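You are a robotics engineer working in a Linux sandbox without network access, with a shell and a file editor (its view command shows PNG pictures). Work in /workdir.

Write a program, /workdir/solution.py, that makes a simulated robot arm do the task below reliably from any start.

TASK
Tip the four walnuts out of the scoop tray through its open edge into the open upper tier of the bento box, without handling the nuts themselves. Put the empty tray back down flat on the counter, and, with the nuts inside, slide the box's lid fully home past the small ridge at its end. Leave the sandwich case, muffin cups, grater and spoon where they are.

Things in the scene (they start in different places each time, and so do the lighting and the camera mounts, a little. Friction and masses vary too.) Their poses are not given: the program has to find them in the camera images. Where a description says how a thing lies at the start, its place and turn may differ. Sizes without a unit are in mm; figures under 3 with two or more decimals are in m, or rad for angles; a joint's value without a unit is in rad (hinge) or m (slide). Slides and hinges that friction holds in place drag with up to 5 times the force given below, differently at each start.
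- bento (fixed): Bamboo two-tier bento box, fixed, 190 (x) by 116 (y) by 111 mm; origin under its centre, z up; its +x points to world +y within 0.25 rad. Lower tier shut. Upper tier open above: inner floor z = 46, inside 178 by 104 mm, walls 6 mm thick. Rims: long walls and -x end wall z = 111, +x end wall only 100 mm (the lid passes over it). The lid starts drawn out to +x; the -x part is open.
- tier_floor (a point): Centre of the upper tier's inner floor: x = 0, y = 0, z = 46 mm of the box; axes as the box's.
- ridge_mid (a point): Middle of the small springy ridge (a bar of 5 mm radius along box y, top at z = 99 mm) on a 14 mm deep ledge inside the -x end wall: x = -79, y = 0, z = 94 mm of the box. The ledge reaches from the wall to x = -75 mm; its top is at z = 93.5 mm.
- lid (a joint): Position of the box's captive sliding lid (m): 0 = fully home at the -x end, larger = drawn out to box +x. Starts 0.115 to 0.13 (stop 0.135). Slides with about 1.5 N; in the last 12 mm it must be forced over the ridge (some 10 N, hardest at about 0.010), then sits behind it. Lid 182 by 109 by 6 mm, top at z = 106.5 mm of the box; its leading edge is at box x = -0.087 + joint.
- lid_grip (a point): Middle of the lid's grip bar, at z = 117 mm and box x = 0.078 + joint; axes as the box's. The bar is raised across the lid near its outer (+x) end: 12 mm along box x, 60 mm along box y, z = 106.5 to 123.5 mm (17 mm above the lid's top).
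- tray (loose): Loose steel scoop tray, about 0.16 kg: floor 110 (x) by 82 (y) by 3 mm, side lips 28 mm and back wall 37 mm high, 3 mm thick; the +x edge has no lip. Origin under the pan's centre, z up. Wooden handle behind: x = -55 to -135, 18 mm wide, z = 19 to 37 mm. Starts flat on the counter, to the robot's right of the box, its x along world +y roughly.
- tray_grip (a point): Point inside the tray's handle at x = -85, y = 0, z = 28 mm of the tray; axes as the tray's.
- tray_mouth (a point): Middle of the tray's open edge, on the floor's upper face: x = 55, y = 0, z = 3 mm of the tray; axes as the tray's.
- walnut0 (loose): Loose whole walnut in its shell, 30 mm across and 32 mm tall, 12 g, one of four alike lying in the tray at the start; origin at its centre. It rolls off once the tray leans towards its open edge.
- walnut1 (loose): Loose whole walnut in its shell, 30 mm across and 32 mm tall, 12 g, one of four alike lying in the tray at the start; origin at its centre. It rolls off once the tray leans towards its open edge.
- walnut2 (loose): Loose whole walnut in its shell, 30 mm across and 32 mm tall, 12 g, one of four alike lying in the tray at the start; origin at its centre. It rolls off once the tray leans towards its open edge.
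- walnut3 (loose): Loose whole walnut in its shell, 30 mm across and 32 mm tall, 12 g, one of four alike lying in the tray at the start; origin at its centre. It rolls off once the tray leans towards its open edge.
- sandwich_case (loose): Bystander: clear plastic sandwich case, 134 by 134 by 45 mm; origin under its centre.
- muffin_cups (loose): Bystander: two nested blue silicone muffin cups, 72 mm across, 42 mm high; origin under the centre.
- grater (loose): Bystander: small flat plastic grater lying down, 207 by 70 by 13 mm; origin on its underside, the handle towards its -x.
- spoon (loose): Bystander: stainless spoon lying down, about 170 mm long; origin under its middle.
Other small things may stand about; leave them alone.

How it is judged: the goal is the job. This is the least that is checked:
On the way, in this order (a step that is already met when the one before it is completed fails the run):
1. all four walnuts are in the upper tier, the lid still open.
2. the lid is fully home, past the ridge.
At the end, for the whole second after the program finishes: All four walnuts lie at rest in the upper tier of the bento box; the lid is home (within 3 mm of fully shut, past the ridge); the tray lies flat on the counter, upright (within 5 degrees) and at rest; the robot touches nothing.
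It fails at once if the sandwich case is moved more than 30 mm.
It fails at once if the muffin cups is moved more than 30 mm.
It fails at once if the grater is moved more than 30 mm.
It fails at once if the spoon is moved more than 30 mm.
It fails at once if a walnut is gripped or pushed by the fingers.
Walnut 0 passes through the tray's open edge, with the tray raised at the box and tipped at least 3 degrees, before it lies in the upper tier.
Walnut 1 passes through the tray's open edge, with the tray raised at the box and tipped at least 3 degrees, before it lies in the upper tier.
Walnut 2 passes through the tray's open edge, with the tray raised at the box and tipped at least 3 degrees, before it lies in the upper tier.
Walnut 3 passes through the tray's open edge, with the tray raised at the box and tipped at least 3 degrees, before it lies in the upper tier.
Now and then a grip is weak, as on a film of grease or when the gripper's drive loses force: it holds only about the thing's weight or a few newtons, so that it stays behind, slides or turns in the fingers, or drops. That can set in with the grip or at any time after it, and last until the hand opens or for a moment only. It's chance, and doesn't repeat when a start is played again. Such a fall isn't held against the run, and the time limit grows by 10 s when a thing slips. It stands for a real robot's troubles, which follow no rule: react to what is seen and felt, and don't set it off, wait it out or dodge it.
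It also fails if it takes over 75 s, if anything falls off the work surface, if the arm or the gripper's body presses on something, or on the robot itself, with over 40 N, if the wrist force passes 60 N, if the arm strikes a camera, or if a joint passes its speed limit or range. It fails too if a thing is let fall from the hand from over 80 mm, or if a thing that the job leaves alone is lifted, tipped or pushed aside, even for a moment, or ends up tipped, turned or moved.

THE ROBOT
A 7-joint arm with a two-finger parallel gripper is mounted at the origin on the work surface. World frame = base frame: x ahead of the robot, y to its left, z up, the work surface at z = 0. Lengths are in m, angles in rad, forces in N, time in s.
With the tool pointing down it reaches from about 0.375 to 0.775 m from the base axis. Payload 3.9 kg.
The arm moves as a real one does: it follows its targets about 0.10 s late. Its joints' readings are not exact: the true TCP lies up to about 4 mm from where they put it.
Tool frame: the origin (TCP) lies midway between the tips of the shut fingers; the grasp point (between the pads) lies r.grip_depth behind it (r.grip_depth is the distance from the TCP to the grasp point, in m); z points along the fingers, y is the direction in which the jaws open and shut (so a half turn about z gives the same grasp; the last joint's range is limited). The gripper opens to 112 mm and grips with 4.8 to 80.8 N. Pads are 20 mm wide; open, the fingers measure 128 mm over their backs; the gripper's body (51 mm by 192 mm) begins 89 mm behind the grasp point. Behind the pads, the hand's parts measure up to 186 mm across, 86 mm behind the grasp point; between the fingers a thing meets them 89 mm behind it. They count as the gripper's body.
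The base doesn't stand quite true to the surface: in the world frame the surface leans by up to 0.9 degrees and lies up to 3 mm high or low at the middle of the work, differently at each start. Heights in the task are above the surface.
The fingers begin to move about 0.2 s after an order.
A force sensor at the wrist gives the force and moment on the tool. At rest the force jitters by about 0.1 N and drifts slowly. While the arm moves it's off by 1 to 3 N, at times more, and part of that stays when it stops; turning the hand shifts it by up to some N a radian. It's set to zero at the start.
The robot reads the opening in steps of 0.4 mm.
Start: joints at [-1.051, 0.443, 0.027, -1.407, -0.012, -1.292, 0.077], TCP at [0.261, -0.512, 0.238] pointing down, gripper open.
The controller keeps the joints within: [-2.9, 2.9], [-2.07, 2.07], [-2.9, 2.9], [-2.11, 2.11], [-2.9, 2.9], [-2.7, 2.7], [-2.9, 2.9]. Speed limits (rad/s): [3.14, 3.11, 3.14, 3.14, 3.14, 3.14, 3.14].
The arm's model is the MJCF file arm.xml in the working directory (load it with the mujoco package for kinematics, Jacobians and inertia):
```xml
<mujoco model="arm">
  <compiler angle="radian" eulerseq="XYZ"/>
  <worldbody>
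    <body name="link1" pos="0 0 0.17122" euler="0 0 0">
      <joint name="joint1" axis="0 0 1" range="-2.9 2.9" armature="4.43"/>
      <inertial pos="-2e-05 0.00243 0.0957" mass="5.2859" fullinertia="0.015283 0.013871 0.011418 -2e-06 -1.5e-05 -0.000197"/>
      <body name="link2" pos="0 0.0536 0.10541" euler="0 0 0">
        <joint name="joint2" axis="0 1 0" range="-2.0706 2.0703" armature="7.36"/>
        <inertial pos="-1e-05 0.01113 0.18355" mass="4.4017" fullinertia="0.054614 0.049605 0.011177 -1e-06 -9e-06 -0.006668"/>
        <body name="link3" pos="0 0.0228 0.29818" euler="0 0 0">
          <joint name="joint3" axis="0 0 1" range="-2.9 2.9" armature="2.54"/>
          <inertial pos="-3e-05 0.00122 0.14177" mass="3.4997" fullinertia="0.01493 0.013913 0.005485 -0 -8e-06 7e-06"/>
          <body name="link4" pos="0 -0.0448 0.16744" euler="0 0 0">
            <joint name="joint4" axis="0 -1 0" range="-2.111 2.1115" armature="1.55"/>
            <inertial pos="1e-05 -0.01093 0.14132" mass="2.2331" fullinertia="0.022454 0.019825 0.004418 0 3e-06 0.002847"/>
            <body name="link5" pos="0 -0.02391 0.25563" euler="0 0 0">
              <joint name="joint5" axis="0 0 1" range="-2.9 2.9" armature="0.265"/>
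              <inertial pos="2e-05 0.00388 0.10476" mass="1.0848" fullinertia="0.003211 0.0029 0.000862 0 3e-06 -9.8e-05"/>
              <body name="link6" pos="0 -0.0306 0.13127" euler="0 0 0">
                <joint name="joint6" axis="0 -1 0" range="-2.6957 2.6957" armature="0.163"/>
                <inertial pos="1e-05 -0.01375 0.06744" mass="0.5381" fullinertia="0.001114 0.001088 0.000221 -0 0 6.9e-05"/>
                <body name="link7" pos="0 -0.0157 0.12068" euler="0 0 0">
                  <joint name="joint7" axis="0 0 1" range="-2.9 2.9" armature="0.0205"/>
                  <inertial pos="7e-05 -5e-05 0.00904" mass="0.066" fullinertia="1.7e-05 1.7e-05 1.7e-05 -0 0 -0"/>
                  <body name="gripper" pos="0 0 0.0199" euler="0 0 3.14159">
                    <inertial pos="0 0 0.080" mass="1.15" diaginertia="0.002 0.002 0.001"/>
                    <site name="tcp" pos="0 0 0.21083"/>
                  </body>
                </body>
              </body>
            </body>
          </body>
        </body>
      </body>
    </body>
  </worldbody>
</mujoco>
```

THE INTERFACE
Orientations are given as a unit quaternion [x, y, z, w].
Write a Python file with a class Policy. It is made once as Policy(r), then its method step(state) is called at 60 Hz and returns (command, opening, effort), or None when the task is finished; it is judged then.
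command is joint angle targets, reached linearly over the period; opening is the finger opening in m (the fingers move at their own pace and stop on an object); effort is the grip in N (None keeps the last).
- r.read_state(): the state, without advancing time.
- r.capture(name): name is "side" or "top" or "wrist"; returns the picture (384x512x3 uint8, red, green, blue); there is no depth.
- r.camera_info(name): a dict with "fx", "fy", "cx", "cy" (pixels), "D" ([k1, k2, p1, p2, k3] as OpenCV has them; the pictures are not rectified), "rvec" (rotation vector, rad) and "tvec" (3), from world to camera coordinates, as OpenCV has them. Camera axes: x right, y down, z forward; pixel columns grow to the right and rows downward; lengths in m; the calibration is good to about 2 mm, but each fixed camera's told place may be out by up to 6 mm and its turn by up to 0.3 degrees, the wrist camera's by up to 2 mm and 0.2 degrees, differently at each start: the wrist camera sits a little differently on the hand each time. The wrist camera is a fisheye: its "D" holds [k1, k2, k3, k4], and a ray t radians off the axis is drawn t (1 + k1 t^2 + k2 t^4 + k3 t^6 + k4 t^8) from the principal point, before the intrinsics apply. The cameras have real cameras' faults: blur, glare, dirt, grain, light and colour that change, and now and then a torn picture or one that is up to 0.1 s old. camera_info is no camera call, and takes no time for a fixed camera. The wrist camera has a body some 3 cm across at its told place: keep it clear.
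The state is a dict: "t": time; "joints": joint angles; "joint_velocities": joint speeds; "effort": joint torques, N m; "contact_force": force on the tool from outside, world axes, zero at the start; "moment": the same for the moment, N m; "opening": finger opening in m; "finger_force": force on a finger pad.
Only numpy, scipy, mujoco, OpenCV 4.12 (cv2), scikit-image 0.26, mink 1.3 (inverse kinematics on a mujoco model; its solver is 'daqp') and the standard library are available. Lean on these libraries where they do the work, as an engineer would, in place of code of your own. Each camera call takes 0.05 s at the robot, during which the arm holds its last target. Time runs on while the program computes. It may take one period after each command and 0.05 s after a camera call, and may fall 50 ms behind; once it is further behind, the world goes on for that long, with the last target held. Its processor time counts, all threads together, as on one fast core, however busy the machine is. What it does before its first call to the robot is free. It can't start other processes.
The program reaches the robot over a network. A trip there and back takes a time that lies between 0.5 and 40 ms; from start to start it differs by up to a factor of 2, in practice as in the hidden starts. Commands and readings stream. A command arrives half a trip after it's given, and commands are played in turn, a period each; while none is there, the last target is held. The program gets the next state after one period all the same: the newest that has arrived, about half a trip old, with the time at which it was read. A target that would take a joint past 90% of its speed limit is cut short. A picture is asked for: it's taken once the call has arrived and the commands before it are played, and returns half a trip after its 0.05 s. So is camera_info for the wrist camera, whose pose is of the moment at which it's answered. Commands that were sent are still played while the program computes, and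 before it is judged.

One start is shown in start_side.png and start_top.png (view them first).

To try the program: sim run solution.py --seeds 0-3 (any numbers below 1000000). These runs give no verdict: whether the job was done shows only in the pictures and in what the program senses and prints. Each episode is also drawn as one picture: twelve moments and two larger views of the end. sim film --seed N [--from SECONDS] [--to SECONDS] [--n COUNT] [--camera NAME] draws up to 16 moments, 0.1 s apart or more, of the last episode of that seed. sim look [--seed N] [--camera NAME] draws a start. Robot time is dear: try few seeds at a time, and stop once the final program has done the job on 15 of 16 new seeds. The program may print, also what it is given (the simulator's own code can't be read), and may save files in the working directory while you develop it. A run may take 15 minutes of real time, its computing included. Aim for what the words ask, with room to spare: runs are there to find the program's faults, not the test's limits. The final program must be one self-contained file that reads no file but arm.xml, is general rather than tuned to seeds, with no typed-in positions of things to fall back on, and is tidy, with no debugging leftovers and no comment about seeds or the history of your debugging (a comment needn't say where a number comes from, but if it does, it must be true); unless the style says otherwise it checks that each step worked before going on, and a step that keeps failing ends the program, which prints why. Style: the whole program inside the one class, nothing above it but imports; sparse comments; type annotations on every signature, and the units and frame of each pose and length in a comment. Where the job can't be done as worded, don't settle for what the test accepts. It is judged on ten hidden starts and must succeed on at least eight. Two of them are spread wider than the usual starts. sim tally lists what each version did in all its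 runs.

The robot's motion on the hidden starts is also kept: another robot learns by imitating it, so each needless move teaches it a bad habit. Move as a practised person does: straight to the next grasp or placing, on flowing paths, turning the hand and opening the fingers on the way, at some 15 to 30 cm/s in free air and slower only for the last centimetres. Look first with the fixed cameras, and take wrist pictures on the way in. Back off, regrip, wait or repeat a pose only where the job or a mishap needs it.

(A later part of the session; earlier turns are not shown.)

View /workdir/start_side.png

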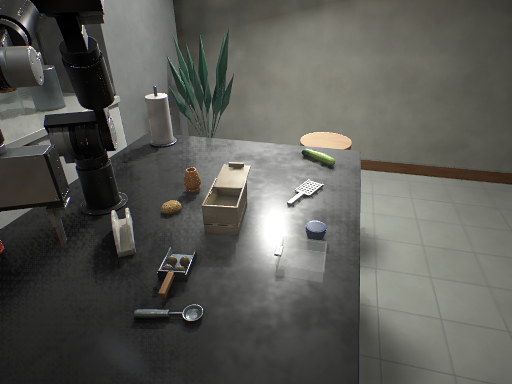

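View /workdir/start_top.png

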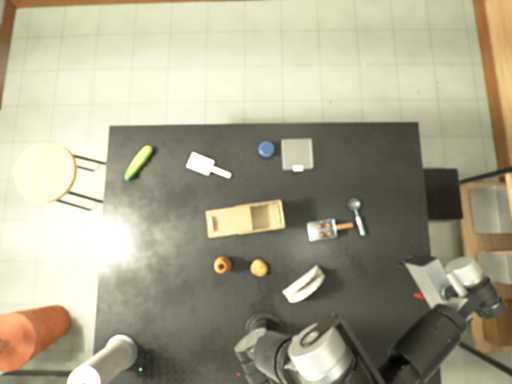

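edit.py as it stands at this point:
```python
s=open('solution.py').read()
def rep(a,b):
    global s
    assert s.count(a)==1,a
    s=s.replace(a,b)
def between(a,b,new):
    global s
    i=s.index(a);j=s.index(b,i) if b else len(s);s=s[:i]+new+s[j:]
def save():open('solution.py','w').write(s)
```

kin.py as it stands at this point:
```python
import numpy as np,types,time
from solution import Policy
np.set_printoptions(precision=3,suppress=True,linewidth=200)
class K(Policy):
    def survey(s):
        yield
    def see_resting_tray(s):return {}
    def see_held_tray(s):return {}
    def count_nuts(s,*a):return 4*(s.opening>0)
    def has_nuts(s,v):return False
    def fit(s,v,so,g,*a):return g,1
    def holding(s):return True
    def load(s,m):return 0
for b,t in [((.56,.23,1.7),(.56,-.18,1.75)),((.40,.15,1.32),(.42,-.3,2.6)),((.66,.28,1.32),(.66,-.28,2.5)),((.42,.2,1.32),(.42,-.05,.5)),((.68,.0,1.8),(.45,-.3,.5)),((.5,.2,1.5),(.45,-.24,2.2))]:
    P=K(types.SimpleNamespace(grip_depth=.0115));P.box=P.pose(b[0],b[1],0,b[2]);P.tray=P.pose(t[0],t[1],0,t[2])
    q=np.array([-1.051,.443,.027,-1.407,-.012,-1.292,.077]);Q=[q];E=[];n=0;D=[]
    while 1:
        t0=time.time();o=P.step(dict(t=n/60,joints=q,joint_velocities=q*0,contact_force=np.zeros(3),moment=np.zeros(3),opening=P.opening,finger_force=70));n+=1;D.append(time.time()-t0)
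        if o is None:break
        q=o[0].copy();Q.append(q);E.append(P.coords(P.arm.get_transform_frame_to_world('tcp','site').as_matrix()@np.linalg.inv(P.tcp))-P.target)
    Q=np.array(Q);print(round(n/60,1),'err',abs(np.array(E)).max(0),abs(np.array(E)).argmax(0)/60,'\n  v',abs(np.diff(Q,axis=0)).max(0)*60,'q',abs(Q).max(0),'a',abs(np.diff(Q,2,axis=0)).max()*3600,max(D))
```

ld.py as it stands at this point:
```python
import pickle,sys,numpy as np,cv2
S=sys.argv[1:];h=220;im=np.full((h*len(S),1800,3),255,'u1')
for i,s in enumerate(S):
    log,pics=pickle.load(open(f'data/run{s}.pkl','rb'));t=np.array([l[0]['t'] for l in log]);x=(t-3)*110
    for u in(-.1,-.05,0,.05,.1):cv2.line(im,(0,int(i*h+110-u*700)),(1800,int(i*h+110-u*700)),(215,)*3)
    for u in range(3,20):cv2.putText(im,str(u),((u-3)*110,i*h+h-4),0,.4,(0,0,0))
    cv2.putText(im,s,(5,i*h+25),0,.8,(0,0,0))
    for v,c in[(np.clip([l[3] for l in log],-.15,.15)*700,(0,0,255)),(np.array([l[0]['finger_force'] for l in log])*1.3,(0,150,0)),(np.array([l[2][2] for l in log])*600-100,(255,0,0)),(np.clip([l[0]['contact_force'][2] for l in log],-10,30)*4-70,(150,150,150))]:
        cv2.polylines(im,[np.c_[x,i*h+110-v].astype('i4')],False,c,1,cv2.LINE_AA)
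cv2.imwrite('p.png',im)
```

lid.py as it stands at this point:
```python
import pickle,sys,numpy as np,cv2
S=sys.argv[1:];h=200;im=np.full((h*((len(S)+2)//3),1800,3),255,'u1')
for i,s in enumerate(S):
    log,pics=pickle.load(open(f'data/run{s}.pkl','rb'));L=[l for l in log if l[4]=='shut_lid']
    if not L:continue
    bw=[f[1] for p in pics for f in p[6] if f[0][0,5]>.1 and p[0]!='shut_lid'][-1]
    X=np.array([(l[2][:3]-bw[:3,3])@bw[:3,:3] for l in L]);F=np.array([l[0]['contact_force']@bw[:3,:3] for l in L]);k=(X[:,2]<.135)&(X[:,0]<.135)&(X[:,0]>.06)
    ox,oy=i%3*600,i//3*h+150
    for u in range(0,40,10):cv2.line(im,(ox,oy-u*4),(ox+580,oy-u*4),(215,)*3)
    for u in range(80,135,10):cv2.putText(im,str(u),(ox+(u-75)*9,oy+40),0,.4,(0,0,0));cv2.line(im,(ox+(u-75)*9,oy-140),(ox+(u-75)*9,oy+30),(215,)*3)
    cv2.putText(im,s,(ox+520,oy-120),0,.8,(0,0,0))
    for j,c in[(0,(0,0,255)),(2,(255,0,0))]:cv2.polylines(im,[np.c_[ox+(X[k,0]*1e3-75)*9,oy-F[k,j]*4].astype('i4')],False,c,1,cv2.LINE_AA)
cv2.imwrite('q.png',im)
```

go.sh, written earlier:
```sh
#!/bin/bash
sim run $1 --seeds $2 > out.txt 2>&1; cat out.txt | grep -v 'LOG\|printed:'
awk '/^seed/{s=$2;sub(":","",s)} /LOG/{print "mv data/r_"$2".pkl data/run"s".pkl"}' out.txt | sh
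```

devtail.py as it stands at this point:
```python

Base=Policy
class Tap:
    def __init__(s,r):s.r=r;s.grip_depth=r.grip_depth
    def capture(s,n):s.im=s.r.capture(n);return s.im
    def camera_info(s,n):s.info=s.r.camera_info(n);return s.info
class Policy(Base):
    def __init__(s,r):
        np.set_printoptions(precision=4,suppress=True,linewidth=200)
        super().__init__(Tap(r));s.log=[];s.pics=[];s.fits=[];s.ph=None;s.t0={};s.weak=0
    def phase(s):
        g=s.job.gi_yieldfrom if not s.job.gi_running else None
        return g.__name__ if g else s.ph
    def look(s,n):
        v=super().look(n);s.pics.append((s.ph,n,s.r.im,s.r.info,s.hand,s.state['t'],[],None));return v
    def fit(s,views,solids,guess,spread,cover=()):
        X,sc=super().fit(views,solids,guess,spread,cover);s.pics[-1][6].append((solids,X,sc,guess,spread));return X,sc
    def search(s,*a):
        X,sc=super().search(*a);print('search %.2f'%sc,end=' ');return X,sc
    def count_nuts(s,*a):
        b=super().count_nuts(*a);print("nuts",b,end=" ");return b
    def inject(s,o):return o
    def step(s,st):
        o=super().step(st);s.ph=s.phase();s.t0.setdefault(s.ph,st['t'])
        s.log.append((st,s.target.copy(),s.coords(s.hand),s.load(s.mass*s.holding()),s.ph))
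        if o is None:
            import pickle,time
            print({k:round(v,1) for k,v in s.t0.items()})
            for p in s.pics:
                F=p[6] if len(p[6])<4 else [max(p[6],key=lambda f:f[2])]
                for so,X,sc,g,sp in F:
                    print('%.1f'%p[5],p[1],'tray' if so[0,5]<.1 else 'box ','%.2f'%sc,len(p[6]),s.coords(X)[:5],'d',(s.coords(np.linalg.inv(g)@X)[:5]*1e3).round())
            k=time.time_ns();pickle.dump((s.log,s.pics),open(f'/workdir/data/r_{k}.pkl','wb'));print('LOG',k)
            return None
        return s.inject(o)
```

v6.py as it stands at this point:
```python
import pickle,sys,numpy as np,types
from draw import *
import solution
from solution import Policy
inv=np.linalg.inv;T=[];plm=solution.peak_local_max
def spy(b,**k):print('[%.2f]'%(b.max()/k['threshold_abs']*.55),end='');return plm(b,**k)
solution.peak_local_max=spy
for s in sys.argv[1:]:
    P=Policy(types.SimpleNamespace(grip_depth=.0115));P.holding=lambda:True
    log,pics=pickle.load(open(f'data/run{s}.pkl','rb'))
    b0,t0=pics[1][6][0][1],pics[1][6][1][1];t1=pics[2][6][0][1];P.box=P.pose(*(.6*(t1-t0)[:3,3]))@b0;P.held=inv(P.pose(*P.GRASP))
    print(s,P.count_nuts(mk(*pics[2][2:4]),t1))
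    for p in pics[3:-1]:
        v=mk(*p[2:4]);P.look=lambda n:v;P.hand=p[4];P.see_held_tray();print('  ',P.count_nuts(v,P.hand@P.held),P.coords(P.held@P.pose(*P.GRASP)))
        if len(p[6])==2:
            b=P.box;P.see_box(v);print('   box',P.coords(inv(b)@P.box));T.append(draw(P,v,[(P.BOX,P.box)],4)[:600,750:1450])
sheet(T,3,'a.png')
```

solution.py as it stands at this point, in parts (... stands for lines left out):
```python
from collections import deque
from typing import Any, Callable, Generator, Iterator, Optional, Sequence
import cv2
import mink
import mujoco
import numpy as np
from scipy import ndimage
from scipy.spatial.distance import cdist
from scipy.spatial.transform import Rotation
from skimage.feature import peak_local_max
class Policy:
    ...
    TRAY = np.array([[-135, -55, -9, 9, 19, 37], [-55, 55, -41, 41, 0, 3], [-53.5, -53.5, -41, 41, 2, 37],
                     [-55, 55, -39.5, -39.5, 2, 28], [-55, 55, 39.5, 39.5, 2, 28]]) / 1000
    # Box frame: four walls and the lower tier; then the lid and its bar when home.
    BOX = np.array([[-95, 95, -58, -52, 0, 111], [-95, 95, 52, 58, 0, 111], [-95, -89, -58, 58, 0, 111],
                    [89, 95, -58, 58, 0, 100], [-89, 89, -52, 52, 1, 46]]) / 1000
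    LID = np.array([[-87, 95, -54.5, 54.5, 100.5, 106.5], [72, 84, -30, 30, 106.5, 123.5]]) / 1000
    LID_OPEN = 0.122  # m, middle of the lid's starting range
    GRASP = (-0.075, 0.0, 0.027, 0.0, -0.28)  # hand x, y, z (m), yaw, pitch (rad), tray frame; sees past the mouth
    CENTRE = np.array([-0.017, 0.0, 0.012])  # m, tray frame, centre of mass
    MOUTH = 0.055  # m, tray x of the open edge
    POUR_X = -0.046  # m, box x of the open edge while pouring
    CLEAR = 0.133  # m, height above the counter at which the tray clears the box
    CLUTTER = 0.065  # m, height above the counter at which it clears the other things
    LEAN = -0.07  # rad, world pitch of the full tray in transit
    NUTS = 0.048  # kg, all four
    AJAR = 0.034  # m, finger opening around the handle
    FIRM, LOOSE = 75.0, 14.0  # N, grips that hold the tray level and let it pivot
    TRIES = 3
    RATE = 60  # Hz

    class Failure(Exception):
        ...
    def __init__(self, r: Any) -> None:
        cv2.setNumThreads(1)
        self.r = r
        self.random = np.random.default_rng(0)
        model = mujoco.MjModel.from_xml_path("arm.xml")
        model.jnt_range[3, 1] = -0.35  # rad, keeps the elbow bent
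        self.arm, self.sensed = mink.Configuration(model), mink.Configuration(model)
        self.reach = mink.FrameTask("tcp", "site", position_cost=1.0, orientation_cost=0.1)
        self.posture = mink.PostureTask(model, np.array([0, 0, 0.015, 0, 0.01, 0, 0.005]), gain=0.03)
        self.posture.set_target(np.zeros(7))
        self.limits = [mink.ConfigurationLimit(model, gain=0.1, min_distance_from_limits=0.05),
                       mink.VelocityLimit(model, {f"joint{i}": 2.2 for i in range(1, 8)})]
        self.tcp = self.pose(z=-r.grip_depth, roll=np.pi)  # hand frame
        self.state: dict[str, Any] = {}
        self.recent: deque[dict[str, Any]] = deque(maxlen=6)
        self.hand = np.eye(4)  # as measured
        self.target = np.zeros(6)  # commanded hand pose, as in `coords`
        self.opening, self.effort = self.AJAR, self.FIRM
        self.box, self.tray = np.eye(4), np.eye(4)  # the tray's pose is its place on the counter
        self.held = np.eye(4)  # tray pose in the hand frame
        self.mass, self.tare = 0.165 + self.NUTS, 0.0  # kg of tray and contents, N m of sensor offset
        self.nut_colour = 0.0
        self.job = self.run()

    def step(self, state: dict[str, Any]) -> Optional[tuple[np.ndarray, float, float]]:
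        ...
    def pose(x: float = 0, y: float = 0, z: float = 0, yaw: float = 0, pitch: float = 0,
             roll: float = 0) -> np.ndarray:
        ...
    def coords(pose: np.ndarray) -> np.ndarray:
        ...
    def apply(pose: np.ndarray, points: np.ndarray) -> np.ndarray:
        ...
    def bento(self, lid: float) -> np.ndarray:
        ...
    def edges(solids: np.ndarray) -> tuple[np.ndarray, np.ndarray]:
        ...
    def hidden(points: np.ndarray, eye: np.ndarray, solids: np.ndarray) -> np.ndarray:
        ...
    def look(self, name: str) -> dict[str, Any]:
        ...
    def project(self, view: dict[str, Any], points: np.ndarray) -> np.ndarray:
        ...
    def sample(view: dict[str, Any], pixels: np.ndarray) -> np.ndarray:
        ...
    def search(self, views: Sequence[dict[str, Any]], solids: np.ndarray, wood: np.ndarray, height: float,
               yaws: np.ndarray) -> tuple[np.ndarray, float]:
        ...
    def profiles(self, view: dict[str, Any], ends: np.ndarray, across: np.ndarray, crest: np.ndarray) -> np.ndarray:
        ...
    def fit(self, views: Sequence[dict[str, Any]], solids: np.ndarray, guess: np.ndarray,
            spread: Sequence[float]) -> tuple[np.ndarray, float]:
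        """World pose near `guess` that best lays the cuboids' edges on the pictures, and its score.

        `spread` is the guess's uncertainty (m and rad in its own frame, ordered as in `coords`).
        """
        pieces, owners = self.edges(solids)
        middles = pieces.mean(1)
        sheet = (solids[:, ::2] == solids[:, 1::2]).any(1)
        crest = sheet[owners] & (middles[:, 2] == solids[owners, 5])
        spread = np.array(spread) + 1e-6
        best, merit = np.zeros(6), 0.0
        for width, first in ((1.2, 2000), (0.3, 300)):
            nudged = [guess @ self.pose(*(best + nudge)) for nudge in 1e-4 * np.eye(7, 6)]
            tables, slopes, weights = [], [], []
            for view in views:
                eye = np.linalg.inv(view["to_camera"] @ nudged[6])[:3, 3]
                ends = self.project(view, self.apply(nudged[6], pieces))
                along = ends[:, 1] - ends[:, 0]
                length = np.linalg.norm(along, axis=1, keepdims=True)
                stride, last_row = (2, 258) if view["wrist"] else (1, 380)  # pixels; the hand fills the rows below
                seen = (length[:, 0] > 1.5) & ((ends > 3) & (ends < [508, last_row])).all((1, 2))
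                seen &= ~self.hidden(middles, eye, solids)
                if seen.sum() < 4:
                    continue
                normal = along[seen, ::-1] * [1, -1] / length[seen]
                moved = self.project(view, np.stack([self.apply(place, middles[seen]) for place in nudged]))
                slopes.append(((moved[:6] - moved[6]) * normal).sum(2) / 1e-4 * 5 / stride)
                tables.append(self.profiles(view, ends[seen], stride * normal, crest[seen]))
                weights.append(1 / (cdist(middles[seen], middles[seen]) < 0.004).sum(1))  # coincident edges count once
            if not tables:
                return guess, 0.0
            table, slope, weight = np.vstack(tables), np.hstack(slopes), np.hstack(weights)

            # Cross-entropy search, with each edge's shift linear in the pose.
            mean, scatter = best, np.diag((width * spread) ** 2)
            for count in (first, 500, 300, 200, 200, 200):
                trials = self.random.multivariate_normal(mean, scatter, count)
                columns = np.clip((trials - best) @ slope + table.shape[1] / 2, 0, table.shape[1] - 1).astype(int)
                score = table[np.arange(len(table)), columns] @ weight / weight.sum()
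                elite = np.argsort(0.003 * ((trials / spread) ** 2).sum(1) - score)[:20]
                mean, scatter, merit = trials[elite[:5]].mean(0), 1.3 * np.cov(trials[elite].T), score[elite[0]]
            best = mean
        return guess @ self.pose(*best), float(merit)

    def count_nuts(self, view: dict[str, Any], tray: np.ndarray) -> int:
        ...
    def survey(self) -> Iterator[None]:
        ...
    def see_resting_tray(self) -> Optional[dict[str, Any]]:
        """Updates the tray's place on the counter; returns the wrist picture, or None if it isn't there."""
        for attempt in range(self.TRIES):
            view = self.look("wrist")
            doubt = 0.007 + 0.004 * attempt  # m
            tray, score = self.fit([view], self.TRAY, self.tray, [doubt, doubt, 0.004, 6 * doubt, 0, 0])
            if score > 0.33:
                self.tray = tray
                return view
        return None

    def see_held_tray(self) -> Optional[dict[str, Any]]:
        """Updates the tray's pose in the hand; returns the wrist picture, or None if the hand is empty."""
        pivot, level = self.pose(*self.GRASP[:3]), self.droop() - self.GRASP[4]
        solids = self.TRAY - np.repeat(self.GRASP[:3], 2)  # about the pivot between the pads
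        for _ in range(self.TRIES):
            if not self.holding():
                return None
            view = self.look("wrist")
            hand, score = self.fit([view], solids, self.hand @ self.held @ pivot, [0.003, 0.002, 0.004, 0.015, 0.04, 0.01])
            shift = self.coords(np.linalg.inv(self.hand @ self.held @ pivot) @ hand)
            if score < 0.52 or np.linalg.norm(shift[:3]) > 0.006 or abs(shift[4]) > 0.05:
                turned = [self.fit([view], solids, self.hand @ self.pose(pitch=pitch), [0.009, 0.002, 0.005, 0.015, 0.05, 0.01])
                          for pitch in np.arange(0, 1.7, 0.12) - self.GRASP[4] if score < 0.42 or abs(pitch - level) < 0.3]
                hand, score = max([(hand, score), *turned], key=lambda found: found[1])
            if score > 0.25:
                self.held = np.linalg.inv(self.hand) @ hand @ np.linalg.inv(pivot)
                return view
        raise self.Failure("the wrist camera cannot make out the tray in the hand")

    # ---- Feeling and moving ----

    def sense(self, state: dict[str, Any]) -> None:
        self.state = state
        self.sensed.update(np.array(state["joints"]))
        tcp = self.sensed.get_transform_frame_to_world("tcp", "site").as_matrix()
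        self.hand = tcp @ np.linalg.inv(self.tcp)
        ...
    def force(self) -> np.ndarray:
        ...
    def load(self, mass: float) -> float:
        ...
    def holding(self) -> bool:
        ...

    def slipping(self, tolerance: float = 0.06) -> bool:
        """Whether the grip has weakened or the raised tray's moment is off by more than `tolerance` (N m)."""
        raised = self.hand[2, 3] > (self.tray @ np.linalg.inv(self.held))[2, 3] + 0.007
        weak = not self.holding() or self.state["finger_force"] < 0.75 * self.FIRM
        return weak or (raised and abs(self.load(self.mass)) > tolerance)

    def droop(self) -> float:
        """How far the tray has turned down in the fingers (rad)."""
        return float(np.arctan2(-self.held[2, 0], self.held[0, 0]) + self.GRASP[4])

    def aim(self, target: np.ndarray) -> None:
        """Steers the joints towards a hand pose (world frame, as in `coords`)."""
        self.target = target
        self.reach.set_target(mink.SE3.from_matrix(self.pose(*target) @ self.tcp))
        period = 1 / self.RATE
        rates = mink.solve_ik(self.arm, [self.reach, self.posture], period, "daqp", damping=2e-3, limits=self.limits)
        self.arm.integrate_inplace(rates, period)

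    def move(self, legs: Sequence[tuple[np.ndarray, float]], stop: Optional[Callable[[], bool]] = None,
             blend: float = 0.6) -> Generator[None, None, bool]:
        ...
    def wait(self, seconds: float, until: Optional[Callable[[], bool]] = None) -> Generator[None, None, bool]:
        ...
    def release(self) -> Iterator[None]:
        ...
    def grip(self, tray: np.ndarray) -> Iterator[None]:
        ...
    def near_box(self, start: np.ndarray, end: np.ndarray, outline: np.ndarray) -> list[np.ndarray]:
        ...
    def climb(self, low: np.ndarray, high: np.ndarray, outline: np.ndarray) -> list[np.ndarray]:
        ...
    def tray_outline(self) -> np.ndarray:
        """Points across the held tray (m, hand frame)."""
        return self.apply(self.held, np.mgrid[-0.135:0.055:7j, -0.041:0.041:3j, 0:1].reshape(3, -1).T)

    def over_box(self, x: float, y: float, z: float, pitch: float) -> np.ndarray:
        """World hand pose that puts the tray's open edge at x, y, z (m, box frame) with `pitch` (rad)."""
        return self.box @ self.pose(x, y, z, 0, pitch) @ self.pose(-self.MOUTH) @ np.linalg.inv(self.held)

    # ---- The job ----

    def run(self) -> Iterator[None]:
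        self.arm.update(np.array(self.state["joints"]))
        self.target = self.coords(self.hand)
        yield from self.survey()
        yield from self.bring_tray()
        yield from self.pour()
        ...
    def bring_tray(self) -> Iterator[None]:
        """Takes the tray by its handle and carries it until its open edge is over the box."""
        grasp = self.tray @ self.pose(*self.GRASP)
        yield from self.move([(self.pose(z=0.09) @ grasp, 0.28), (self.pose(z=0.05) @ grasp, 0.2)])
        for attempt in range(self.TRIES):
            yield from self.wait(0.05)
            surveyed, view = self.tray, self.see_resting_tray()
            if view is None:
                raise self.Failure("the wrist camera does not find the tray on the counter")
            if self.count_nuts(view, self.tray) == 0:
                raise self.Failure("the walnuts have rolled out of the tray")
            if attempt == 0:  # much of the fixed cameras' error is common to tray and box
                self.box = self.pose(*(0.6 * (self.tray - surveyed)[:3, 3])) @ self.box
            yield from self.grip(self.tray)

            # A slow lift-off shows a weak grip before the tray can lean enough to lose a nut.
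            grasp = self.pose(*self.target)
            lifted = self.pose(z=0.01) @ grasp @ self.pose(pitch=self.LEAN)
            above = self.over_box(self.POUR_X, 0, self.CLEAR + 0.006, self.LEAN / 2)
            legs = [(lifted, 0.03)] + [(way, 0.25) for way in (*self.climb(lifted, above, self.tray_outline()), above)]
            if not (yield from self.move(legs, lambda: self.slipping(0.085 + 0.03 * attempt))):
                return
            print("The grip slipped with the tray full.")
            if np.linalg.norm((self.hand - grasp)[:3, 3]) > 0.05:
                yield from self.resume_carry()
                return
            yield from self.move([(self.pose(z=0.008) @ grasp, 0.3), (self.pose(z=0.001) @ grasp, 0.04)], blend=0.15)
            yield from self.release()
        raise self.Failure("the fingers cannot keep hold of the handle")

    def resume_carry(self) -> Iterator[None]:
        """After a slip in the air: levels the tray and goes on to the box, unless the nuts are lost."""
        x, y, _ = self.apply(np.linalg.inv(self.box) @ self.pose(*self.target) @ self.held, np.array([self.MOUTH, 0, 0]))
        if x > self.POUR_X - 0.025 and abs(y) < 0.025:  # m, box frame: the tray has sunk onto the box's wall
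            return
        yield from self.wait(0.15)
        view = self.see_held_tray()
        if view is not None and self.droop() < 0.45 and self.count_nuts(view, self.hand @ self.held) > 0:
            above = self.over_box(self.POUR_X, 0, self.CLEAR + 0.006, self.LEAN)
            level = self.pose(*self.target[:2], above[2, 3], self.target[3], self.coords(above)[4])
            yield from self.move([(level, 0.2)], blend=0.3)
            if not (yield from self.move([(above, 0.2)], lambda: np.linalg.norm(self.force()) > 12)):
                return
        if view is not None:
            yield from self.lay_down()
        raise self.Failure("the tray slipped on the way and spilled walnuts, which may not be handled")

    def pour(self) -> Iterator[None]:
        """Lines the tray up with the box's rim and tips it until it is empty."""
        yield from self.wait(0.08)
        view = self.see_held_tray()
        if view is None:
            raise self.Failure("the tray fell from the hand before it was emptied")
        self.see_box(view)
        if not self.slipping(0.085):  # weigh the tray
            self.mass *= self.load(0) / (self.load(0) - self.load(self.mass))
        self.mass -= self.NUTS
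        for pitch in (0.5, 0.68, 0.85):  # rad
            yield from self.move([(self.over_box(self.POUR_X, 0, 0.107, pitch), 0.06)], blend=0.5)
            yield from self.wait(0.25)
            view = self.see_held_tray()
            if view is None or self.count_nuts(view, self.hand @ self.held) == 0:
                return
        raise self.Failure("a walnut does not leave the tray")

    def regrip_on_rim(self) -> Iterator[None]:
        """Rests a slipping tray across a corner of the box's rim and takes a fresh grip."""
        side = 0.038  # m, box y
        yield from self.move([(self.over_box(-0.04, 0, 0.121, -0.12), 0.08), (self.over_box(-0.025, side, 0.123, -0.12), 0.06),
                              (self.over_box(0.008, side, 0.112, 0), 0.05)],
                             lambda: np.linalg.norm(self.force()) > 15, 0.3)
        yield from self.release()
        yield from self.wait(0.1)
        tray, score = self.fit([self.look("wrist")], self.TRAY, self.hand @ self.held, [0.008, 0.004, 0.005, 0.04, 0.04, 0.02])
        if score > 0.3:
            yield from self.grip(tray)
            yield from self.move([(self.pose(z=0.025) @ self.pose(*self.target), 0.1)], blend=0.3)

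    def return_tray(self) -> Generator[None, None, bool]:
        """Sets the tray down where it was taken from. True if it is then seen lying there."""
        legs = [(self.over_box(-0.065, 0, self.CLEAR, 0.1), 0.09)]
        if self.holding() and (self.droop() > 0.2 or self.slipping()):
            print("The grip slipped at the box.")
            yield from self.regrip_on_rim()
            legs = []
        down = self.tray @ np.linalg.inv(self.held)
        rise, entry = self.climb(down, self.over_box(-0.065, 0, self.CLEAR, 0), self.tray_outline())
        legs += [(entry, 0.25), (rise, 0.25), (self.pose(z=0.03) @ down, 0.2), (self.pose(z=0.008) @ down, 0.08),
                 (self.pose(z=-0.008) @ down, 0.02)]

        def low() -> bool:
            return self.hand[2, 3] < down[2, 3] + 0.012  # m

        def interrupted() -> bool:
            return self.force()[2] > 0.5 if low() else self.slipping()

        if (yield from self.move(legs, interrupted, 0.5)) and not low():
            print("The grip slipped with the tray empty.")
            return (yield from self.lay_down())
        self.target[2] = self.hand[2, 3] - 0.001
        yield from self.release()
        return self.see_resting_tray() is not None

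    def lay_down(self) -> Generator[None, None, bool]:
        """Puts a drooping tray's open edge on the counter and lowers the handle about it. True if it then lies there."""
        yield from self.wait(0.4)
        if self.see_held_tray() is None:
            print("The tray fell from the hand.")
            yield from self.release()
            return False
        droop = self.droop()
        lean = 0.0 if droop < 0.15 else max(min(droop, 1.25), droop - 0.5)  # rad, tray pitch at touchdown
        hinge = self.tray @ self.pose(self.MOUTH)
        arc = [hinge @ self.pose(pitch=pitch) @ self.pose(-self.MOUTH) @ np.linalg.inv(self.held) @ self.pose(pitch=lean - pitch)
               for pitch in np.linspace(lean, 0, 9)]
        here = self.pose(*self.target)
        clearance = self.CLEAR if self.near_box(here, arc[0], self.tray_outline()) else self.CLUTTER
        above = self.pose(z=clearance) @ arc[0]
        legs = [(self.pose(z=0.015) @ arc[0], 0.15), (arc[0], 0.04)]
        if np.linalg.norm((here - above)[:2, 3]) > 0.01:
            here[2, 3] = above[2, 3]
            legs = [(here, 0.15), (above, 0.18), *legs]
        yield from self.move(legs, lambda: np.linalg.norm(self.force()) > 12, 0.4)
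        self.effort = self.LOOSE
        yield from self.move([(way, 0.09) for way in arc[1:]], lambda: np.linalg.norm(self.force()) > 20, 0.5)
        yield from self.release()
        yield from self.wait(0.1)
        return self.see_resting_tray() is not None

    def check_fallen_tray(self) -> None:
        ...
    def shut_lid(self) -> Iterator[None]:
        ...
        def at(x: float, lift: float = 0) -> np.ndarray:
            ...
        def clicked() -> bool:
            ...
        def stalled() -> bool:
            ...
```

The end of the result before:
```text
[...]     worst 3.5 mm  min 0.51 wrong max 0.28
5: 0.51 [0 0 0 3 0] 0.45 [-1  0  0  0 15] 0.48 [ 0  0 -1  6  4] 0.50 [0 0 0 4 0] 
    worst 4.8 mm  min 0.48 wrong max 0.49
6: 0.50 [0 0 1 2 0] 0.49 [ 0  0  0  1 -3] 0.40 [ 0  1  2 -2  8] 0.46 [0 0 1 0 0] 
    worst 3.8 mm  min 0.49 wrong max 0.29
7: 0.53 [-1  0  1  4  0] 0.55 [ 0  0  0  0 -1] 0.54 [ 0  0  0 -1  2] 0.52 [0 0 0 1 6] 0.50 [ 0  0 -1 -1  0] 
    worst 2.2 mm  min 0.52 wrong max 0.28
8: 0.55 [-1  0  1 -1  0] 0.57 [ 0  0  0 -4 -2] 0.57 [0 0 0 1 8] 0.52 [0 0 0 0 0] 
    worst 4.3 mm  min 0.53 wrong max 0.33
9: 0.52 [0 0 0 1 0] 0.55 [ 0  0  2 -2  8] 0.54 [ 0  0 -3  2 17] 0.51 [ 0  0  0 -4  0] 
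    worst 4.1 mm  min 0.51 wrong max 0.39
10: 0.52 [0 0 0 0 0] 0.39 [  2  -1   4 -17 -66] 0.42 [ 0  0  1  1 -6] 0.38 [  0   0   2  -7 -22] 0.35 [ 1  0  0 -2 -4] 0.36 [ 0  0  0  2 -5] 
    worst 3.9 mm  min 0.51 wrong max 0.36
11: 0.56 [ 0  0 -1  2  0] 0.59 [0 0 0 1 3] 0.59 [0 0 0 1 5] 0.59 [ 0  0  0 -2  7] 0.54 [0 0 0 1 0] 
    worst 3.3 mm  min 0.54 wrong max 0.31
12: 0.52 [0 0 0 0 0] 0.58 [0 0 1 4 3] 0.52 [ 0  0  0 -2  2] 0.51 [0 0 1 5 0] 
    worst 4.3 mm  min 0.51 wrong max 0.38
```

```bash
cd /workdir; python - <<'E'
from edit import *
rep("weights.append(1 / (cdist(middles[seen], middles[seen]) < 0.004).sum(1))  # coincident edges count once",
"""coincident = (cdist(middles[seen], middles[seen]) < 0.004).sum(1)
                weights.append(np.where(crest[seen], 0.6, 1.0) / coincident)""")
between("    def see_held_tray","    # ---- Feeling",'''    def see_held_tray(self) -> Optional[dict[str, Any]]:
        """Updates the tray's pose in the hand; returns the wrist picture, or None if the hand is empty."""
        pivot = self.pose(*self.GRASP[:3])  # tray frame, between the pads
        solids = self.TRAY - np.repeat(self.GRASP[:3], 2)
        for _ in range(self.TRIES):
            if not self.holding():
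                return None
            view = self.look("wrist")
            found = [self.fit([view], solids, self.hand @ self.held @ pivot, [0.003, 0.002, 0.002, 0.015, 0.09, 0.01])]
            if found[0][1] < 0.4:
                found += [self.fit([view], solids, self.hand @ self.pose(pitch=pitch), [0.012, 0.002, 0.0025, 0.015, 0.06, 0.01])
                          for pitch in np.arange(0.1, 2.0, 0.15)]
            seen, score = max(found, key=lambda fitted: fitted[1])
            if score > 0.2:
                self.held = np.linalg.inv(self.hand) @ seen @ np.linalg.inv(pivot)
                return view
        raise self.Failure("the wrist camera cannot make out the tray in the hand")

''')
rep("0.0, -0.28)  # hand x, y, z (m), yaw, pitch (rad), tray frame; sees past the mouth","0.0, -0.1)  # hand x, y, z (m), yaw, pitch (rad) in the tray frame")
rep("LEAN = -0.07","LEAN = -0.16")
rep("            if score > 0.33:\n                self.tray = tray","            if score > 0.4 - 0.06 * attempt:\n                self.tray = tray")
rep("        self.target = target\n","        self.target, self.stride = target, target - self.target\n")
rep("        self.opening, self.effort = self.AJAR","        self.stride = np.zeros(6)  # its change over the last period\n        self.opening, self.effort = self.AJAR")
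rep('"""Takes the tray by its handle and carries it until its open edge is over the box."""','"""Takes the tray by its handle, carries it to the box and tips it there, in one sweep."""')
between("            lifted = self","            print(\"The grip slipped with the tray full",'''            lifted = self.pose(z=0.01) @ grasp @ self.pose(pitch=self.LEAN / 2)
            rise, entry = self.climb(lifted @ self.pose(pitch=self.LEAN / 2), self.at_rim(self.LEAN), self.tray_outline())
            legs = [(lifted, 0.03), (rise, 0.25), (entry, 0.25), (self.at_rim(self.LEAN / 2), 0.25), (self.tipped(0), 0.07)]
            if not (yield from self.move(legs, lambda: self.level() and self.slipping(0.075 + 0.03 * attempt))):
                return
''')
between("    def resume_carry","    def regrip_on_rim",'''    def resume_carry(self) -> Iterator[None]:
        """After a slip in the air: leans the tray back to keep the nuts in, then goes on to the box."""
        x, y, _ = self.apply(np.linalg.inv(self.box) @ self.pose(*self.target) @ self.held, np.array([self.MOUTH, 0, 0]))
        if x > self.POUR_X - 0.025 and abs(y) < 0.025:  # m, box frame: the nuts can only fall into the box
            yield from self.move([(self.tipped(0), 0.1)], blend=0.3)
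            return
        stride, recoil = self.stride, np.array([0, 0, 0.01, 0, -0.2, 0])
        for left in np.linspace(1, 0, 15):
            self.aim(self.target + left * stride + recoil * np.sin(np.pi * left) ** 2 / 7)
            yield
        yield from self.wait(0.3)
        view = self.see_held_tray()
        if view is not None and self.droop() < 0.7 and self.count_nuts(view, self.hand @ self.held) > 0:
            here, above = self.pose(*self.target), self.at_rim(self.LEAN / 2)
            here[2, 3] = above[2, 3]
            if (yield from self.move([(here, 0.2), (above, 0.2), (self.tipped(0), 0.07)], self.bumped, 0.4)):
                raise self.Failure("the slipped tray ran into something on the way to the box")
            return
        if view is not None:
            yield from self.lay_down()
        raise self.Failure("the tray slipped on the way and spilled the walnuts, which may not be handled")

    def pour(self) -> Iterator[None]:
        """Checks that the tipped tray is empty, and tips it further if it is not."""
        for attempt in range(self.TRIES):
            if attempt:
                yield from self.move([(self.tipped(attempt), 0.06)], blend=0.5)
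            yield from self.wait(0.2)
            view = self.see_held_tray()
            if view is None or self.count_nuts(view, self.hand @ self.held) == 0:
                self.mass -= self.NUTS
                return
        raise self.Failure("a walnut does not leave the tray")

''')
rep("    # ---- The job ----\n",'''    def at_rim(self, pitch: float) -> np.ndarray:
        """World hand pose with the tray above the box's end wall, leaning back by `pitch` (rad)."""
        return self.over_box(self.POUR_X, 0, self.CLEAR, 0) @ self.pose(pitch=pitch)

    def tipped(self, attempt: int) -> np.ndarray:
        """World hand pose with the open edge at the rim's height, steeper at each attempt."""
        return self.over_box(self.POUR_X, 0, 0.111, 0.52 + 0.17 * attempt)

    # ---- The job ----
''')
rep("    def droop(",'''    def level(self) -> bool:
        """Whether the held tray is still commanded not to lean towards its open edge."""
        return (self.pose(*self.target) @ self.held)[2, 0] > -0.01

    def bumped(self) -> bool:
        return np.linalg.norm(self.force()) > 15  # N

    def droop(''')
rep("""        return weak or (raised and abs(self.load(self.mass)) > tolerance)""","""        excess = self.load(self.mass) if raised else 0.0
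        self.tare += 0.02 * excess  # slowly absorbs the error in the tray's mass
        return weak or abs(excess) > tolerance""")
rep("""0.05)],
                             lambda: np.linalg.norm(self.force()) > 15, 0.3)""","0.05)], self.bumped, 0.3)")
rep("lambda: np.linalg.norm(self.force()) > 12, 0.4","self.bumped, 0.4")
rep("lambda: np.linalg.norm(self.force()) > 20, 0.5","self.bumped, 0.5")
rep("""        if self.holding() and (self.droop() > 0.2 or self.slipping()):
""","""        wall = self.apply(np.linalg.inv(self.hand @ self.held) @ self.box, np.array([-0.089, 0, 0.111]))  # m, tray frame
        if self.holding() and self.droop() > 0.1 and wall[2] > -0.009:
""")
rep('"The grip slipped at the box."','"The tray has slipped onto the box\'s wall."')
rep("""            return self.force()[2] > 0.5 if low() else self.slipping()""","""            return self.force()[2] > -0.5 and self.load(self.mass) < -0.12 if low() else self.slipping()""")
save()
E
sed -i 's/def fit(s,views,solids,guess,spread,cover=())/def fit(s,views,solids,guess,spread)/; s/guess,spread,cover)/guess,spread)/' devtail.py
sed -i '/len(p\[6\])==2/,$d; s/P.held=inv(P.pose(\*P.GRASP))/P.GRASP=(-.075,0,.027,0,-.28);P.held=inv(P.pose(*P.GRASP))/' v6.py; python v6.py 10 7;  python kin.py | grep err;cat solution.py devtail.py > dev.py; ./go.sh dev.py 8-13 | grep -v side; python ld.py 8 9 10 11 12 13; python lid.py 8 9 10 11 12 13
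```

View /workdir/p.png

View /workdir/q.png

```text
[1.00]10 4
[0.83]   4 [ 0.0085  0.0044 -0.0016 -0.0126  0.2295 -0.0043]
[0.88]   4 [ 0.0093  0.0029 -0.0038 -0.0126  0.2529 -0.0067]
[0.02]   0 [-0.0011  0.0027 -0.0018 -0.0027  0.2057 -0.0037]
[0.03]   0 [-0.0015  0.0027 -0.0015 -0.0042  0.2086 -0.0035]
[1.00]7 4
[1.02]   4 [ 0.0005  0.0015 -0.0012 -0.0159 -0.0053 -0.0027]
[0.02]   0 [-0.0006  0.0018 -0.0019 -0.0167  0.0028 -0.0047]
[0.00]   0 [-0.0012  0.0006 -0.0022 -0.0092  0.0077 -0.0035]
26.7 err [0.    0.    0.    0.004 0.006 0.003] [ 0.617 13.933  0.55   1.083  8.033 13.95 ] 
27.6 err [0.002 0.001 0.001 0.021 0.021 0.044] [ 6.267  6.233  6.25  10.05   6.183  6.283] 
28.7 err [0.005 0.003 0.001 0.006 0.115 0.096] [16.2   16.217 16.167 16.15  16.217 16.183] 
24.9 err [0.002 0.001 0.001 0.003 0.037 0.04 ] [1.817 1.55  1.65  2.    1.65  1.7  ] 
26.2 err [0.    0.    0.    0.004 0.006 0.009] [5.033 7.45  0.583 0.95  0.967 5.   ] 
27.2 err [0.    0.    0.    0.005 0.009 0.003] [0.667 8.633 4.533 8.683 8.6   0.583] 
seed 8: ran (18.85 s, 0.36 s of it while the program computed)
  peaks (forces smoothed over 0.04 s; joint_speed as a share of its limit): {'wrist_N': 30.52, 'joint_speed': 0.38}
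    search 0.68 search 0.74 nuts 4 nuts 0 Done: tray emptied into the box and back on the counter, lid home.
    {'bring_tray': 0.0, 'pour': 7.3, 'return_tray': 7.5, 'shut_lid': 10.9}
    2.6 wrist tray 0.47 1 [ 0.4979 -0.1858  0.0003  1.0936  0.    ] d [ 1.  3.  0. -5.  0.]
    7.5 wrist tray 0.51 1 [0.5182 0.0323 0.1995 1.6453 0.5339] d [ 1.  2.  0. -8. 15.]
    10.9 wrist tray 0.44 1 [ 0.4984 -0.1853  0.0013  1.088   0.    ] d [ 1. -0.  1. -6.  0.]
seed 9: ran (18.12 s, 0.4 s of it while the program computed)
  peaks (forces smoothed over 0.04 s; joint_speed as a share of its limit): {'wrist_N': 29.6, 'joint_speed': 0.35}
    search 0.63 search 0.70 nuts 4 nuts 0 Done: tray emptied into the box and back on the counter, lid home.
    {'bring_tray': 0.0, 'pour': 7.3, 'return_tray': 7.5, 'shut_lid': 10.5}
    2.8 wrist tray 0.39 1 [ 0.5292 -0.1761 -0.0014  1.1065  0.    ] d [ -4.  -2.  -1. -26.   0.]
    2.8 wrist tray 0.39 1 [ 0.5295 -0.1753 -0.0012  1.1047  0.    ] d [ -3.  -2.  -1. -27.  -0.]
    7.5 wrist tray 0.42 1 [ 0.5815 -0.0813  0.1999  1.6418  0.5221] d [-1.  0. -0. -6.  3.]
    10.5 wrist tray 0.42 1 [ 0.5308 -0.1756 -0.0004  1.1029  0.    ] d [ 0. -1.  1. -2.  0.]
seed 10: ran (17.88 s, 0.38 s of it while the program computed)
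  peaks (forces smoothed over 0.04 s; joint_speed as a share of its limit): {'wrist_N': 29.91, 'joint_speed': 0.39}
    search 0.57 search 0.64 nuts 4 nuts 0 Done: tray emptied into the box and back on the counter, lid home.
    {'bring_tray': 0.0, 'pour': 7.3, 'return_tray': 7.5, 'shut_lid': 10.5}
    2.9 wrist tray 0.47 1 [ 0.4894 -0.1452 -0.0003  1.5623 -0.    ] d [-11.  -1.  -0. -13.  -0.]
    7.5 wrist tray 0.48 1 [ 0.4276 -0.0894  0.1986  1.3483  0.533 ] d [  1.   3.   0. -10.  15.]
    10.5 wrist tray 0.44 1 [ 0.4905 -0.1457  0.0009  1.5636 -0.    ] d [-1. -1.  1.  1. -0.]
seed 11: ran (19.91 s, 0.41 s of it while the program computed)
  peaks (forces smoothed over 0.04 s; joint_speed as a share of its limit): {'wrist_N': 31.82, 'joint_speed': 0.46}
    search 0.57 search 0.71 nuts 4 nuts 0 Done: tray emptied into the box and back on the counter, lid home.
    {'bring_tray': 0.0, 'pour': 8.2, 'return_tray': 8.4, 'shut_lid': 12.0}
    3.3 wrist tray 0.46 1 [ 0.4481 -0.2392 -0.0021  2.0981 -0.    ] d [ -2.   1.  -2. -19.  -0.]
    8.4 wrist tray 0.52 1 [0.4424 0.0292 0.1991 1.3206 0.5461] d [ -1.   0.   1. -10.  27.]
    12.0 wrist tray 0.46 1 [ 0.4479 -0.2385 -0.002   2.1061 -0.    ] d [ 1. -0.  0.  8. -0.]
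seed 12: ran (19.03 s, 0.38 s of it while the program computed)
  peaks (forces smoothed over 0.04 s; joint_speed as a share of its limit): {'wrist_N': 32.1, 'joint_speed': 0.45}
    search 0.73 search 0.73 nuts 4 nuts 0 Done: tray emptied into the box and back on the counter, lid home.
    {'bring_tray': 0.0, 'pour': 7.9, 'return_tray': 8.1, 'shut_lid': 11.3}
    3.2 wrist tray 0.39 1 [ 0.5052 -0.0639 -0.0008  2.0178 -0.    ] d [ -6.  -1.  -1. -19.   0.]
    3.2 wrist tray 0.39 1 [ 0.5054 -0.0635 -0.0001  2.0182  0.    ] d [ -6.  -1.  -0. -18.   0.]
    8.1 wrist tray 0.45 1 [0.4804 0.1099 0.2011 1.3611 0.5281] d [ -2.   1.   1. -16.   9.]
    11.3 wrist tray 0.42 1 [ 0.5056 -0.0627  0.0027  2.0239  0.    ] d [ 1. -1.  3.  6.  0.]
seed 13: ran (19.63 s, 0.37 s of it while the program computed)
  peaks (forces smoothed over 0.04 s; joint_speed as a share of its limit): {'wrist_N': 30.8, 'joint_speed': 0.36}
    search 0.63 search 0.72 nuts 4 nuts 0 Done: tray emptied into the box and back on the counter, lid home.
    {'bring_tray': 0.0, 'pour': 8.2, 'return_tray': 8.4, 'shut_lid': 11.9}
    3.4 wrist tray 0.42 1 [ 0.6281 -0.0612 -0.      2.045  -0.    ] d [-6.  1. -0. -7.  0.]
    8.4 wrist tray 0.52 1 [0.5028 0.1163 0.2    1.4145 0.5278] d [-1. -1.  0. -6.  9.]
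    11.9 wrist tray 0.44 1 [ 0.6274 -0.0601  0.0006  2.05    0.    ] d [1. 0. 1. 5. 0.]
seed 8 drawn, picture: /workdir/pics/film_34_8.png
seed 9 drawn, picture: /workdir/pics/film_34_9.png
seed 10 drawn, picture: /workdir/pics/film_34_10.png
seed 11 drawn, picture: /workdir/pics/film_34_11.png
seed 12 drawn, picture: /workdir/pics/film_34_12.png
seed 13 drawn, picture: /workdir/pics/film_34_13.png
6 run
```

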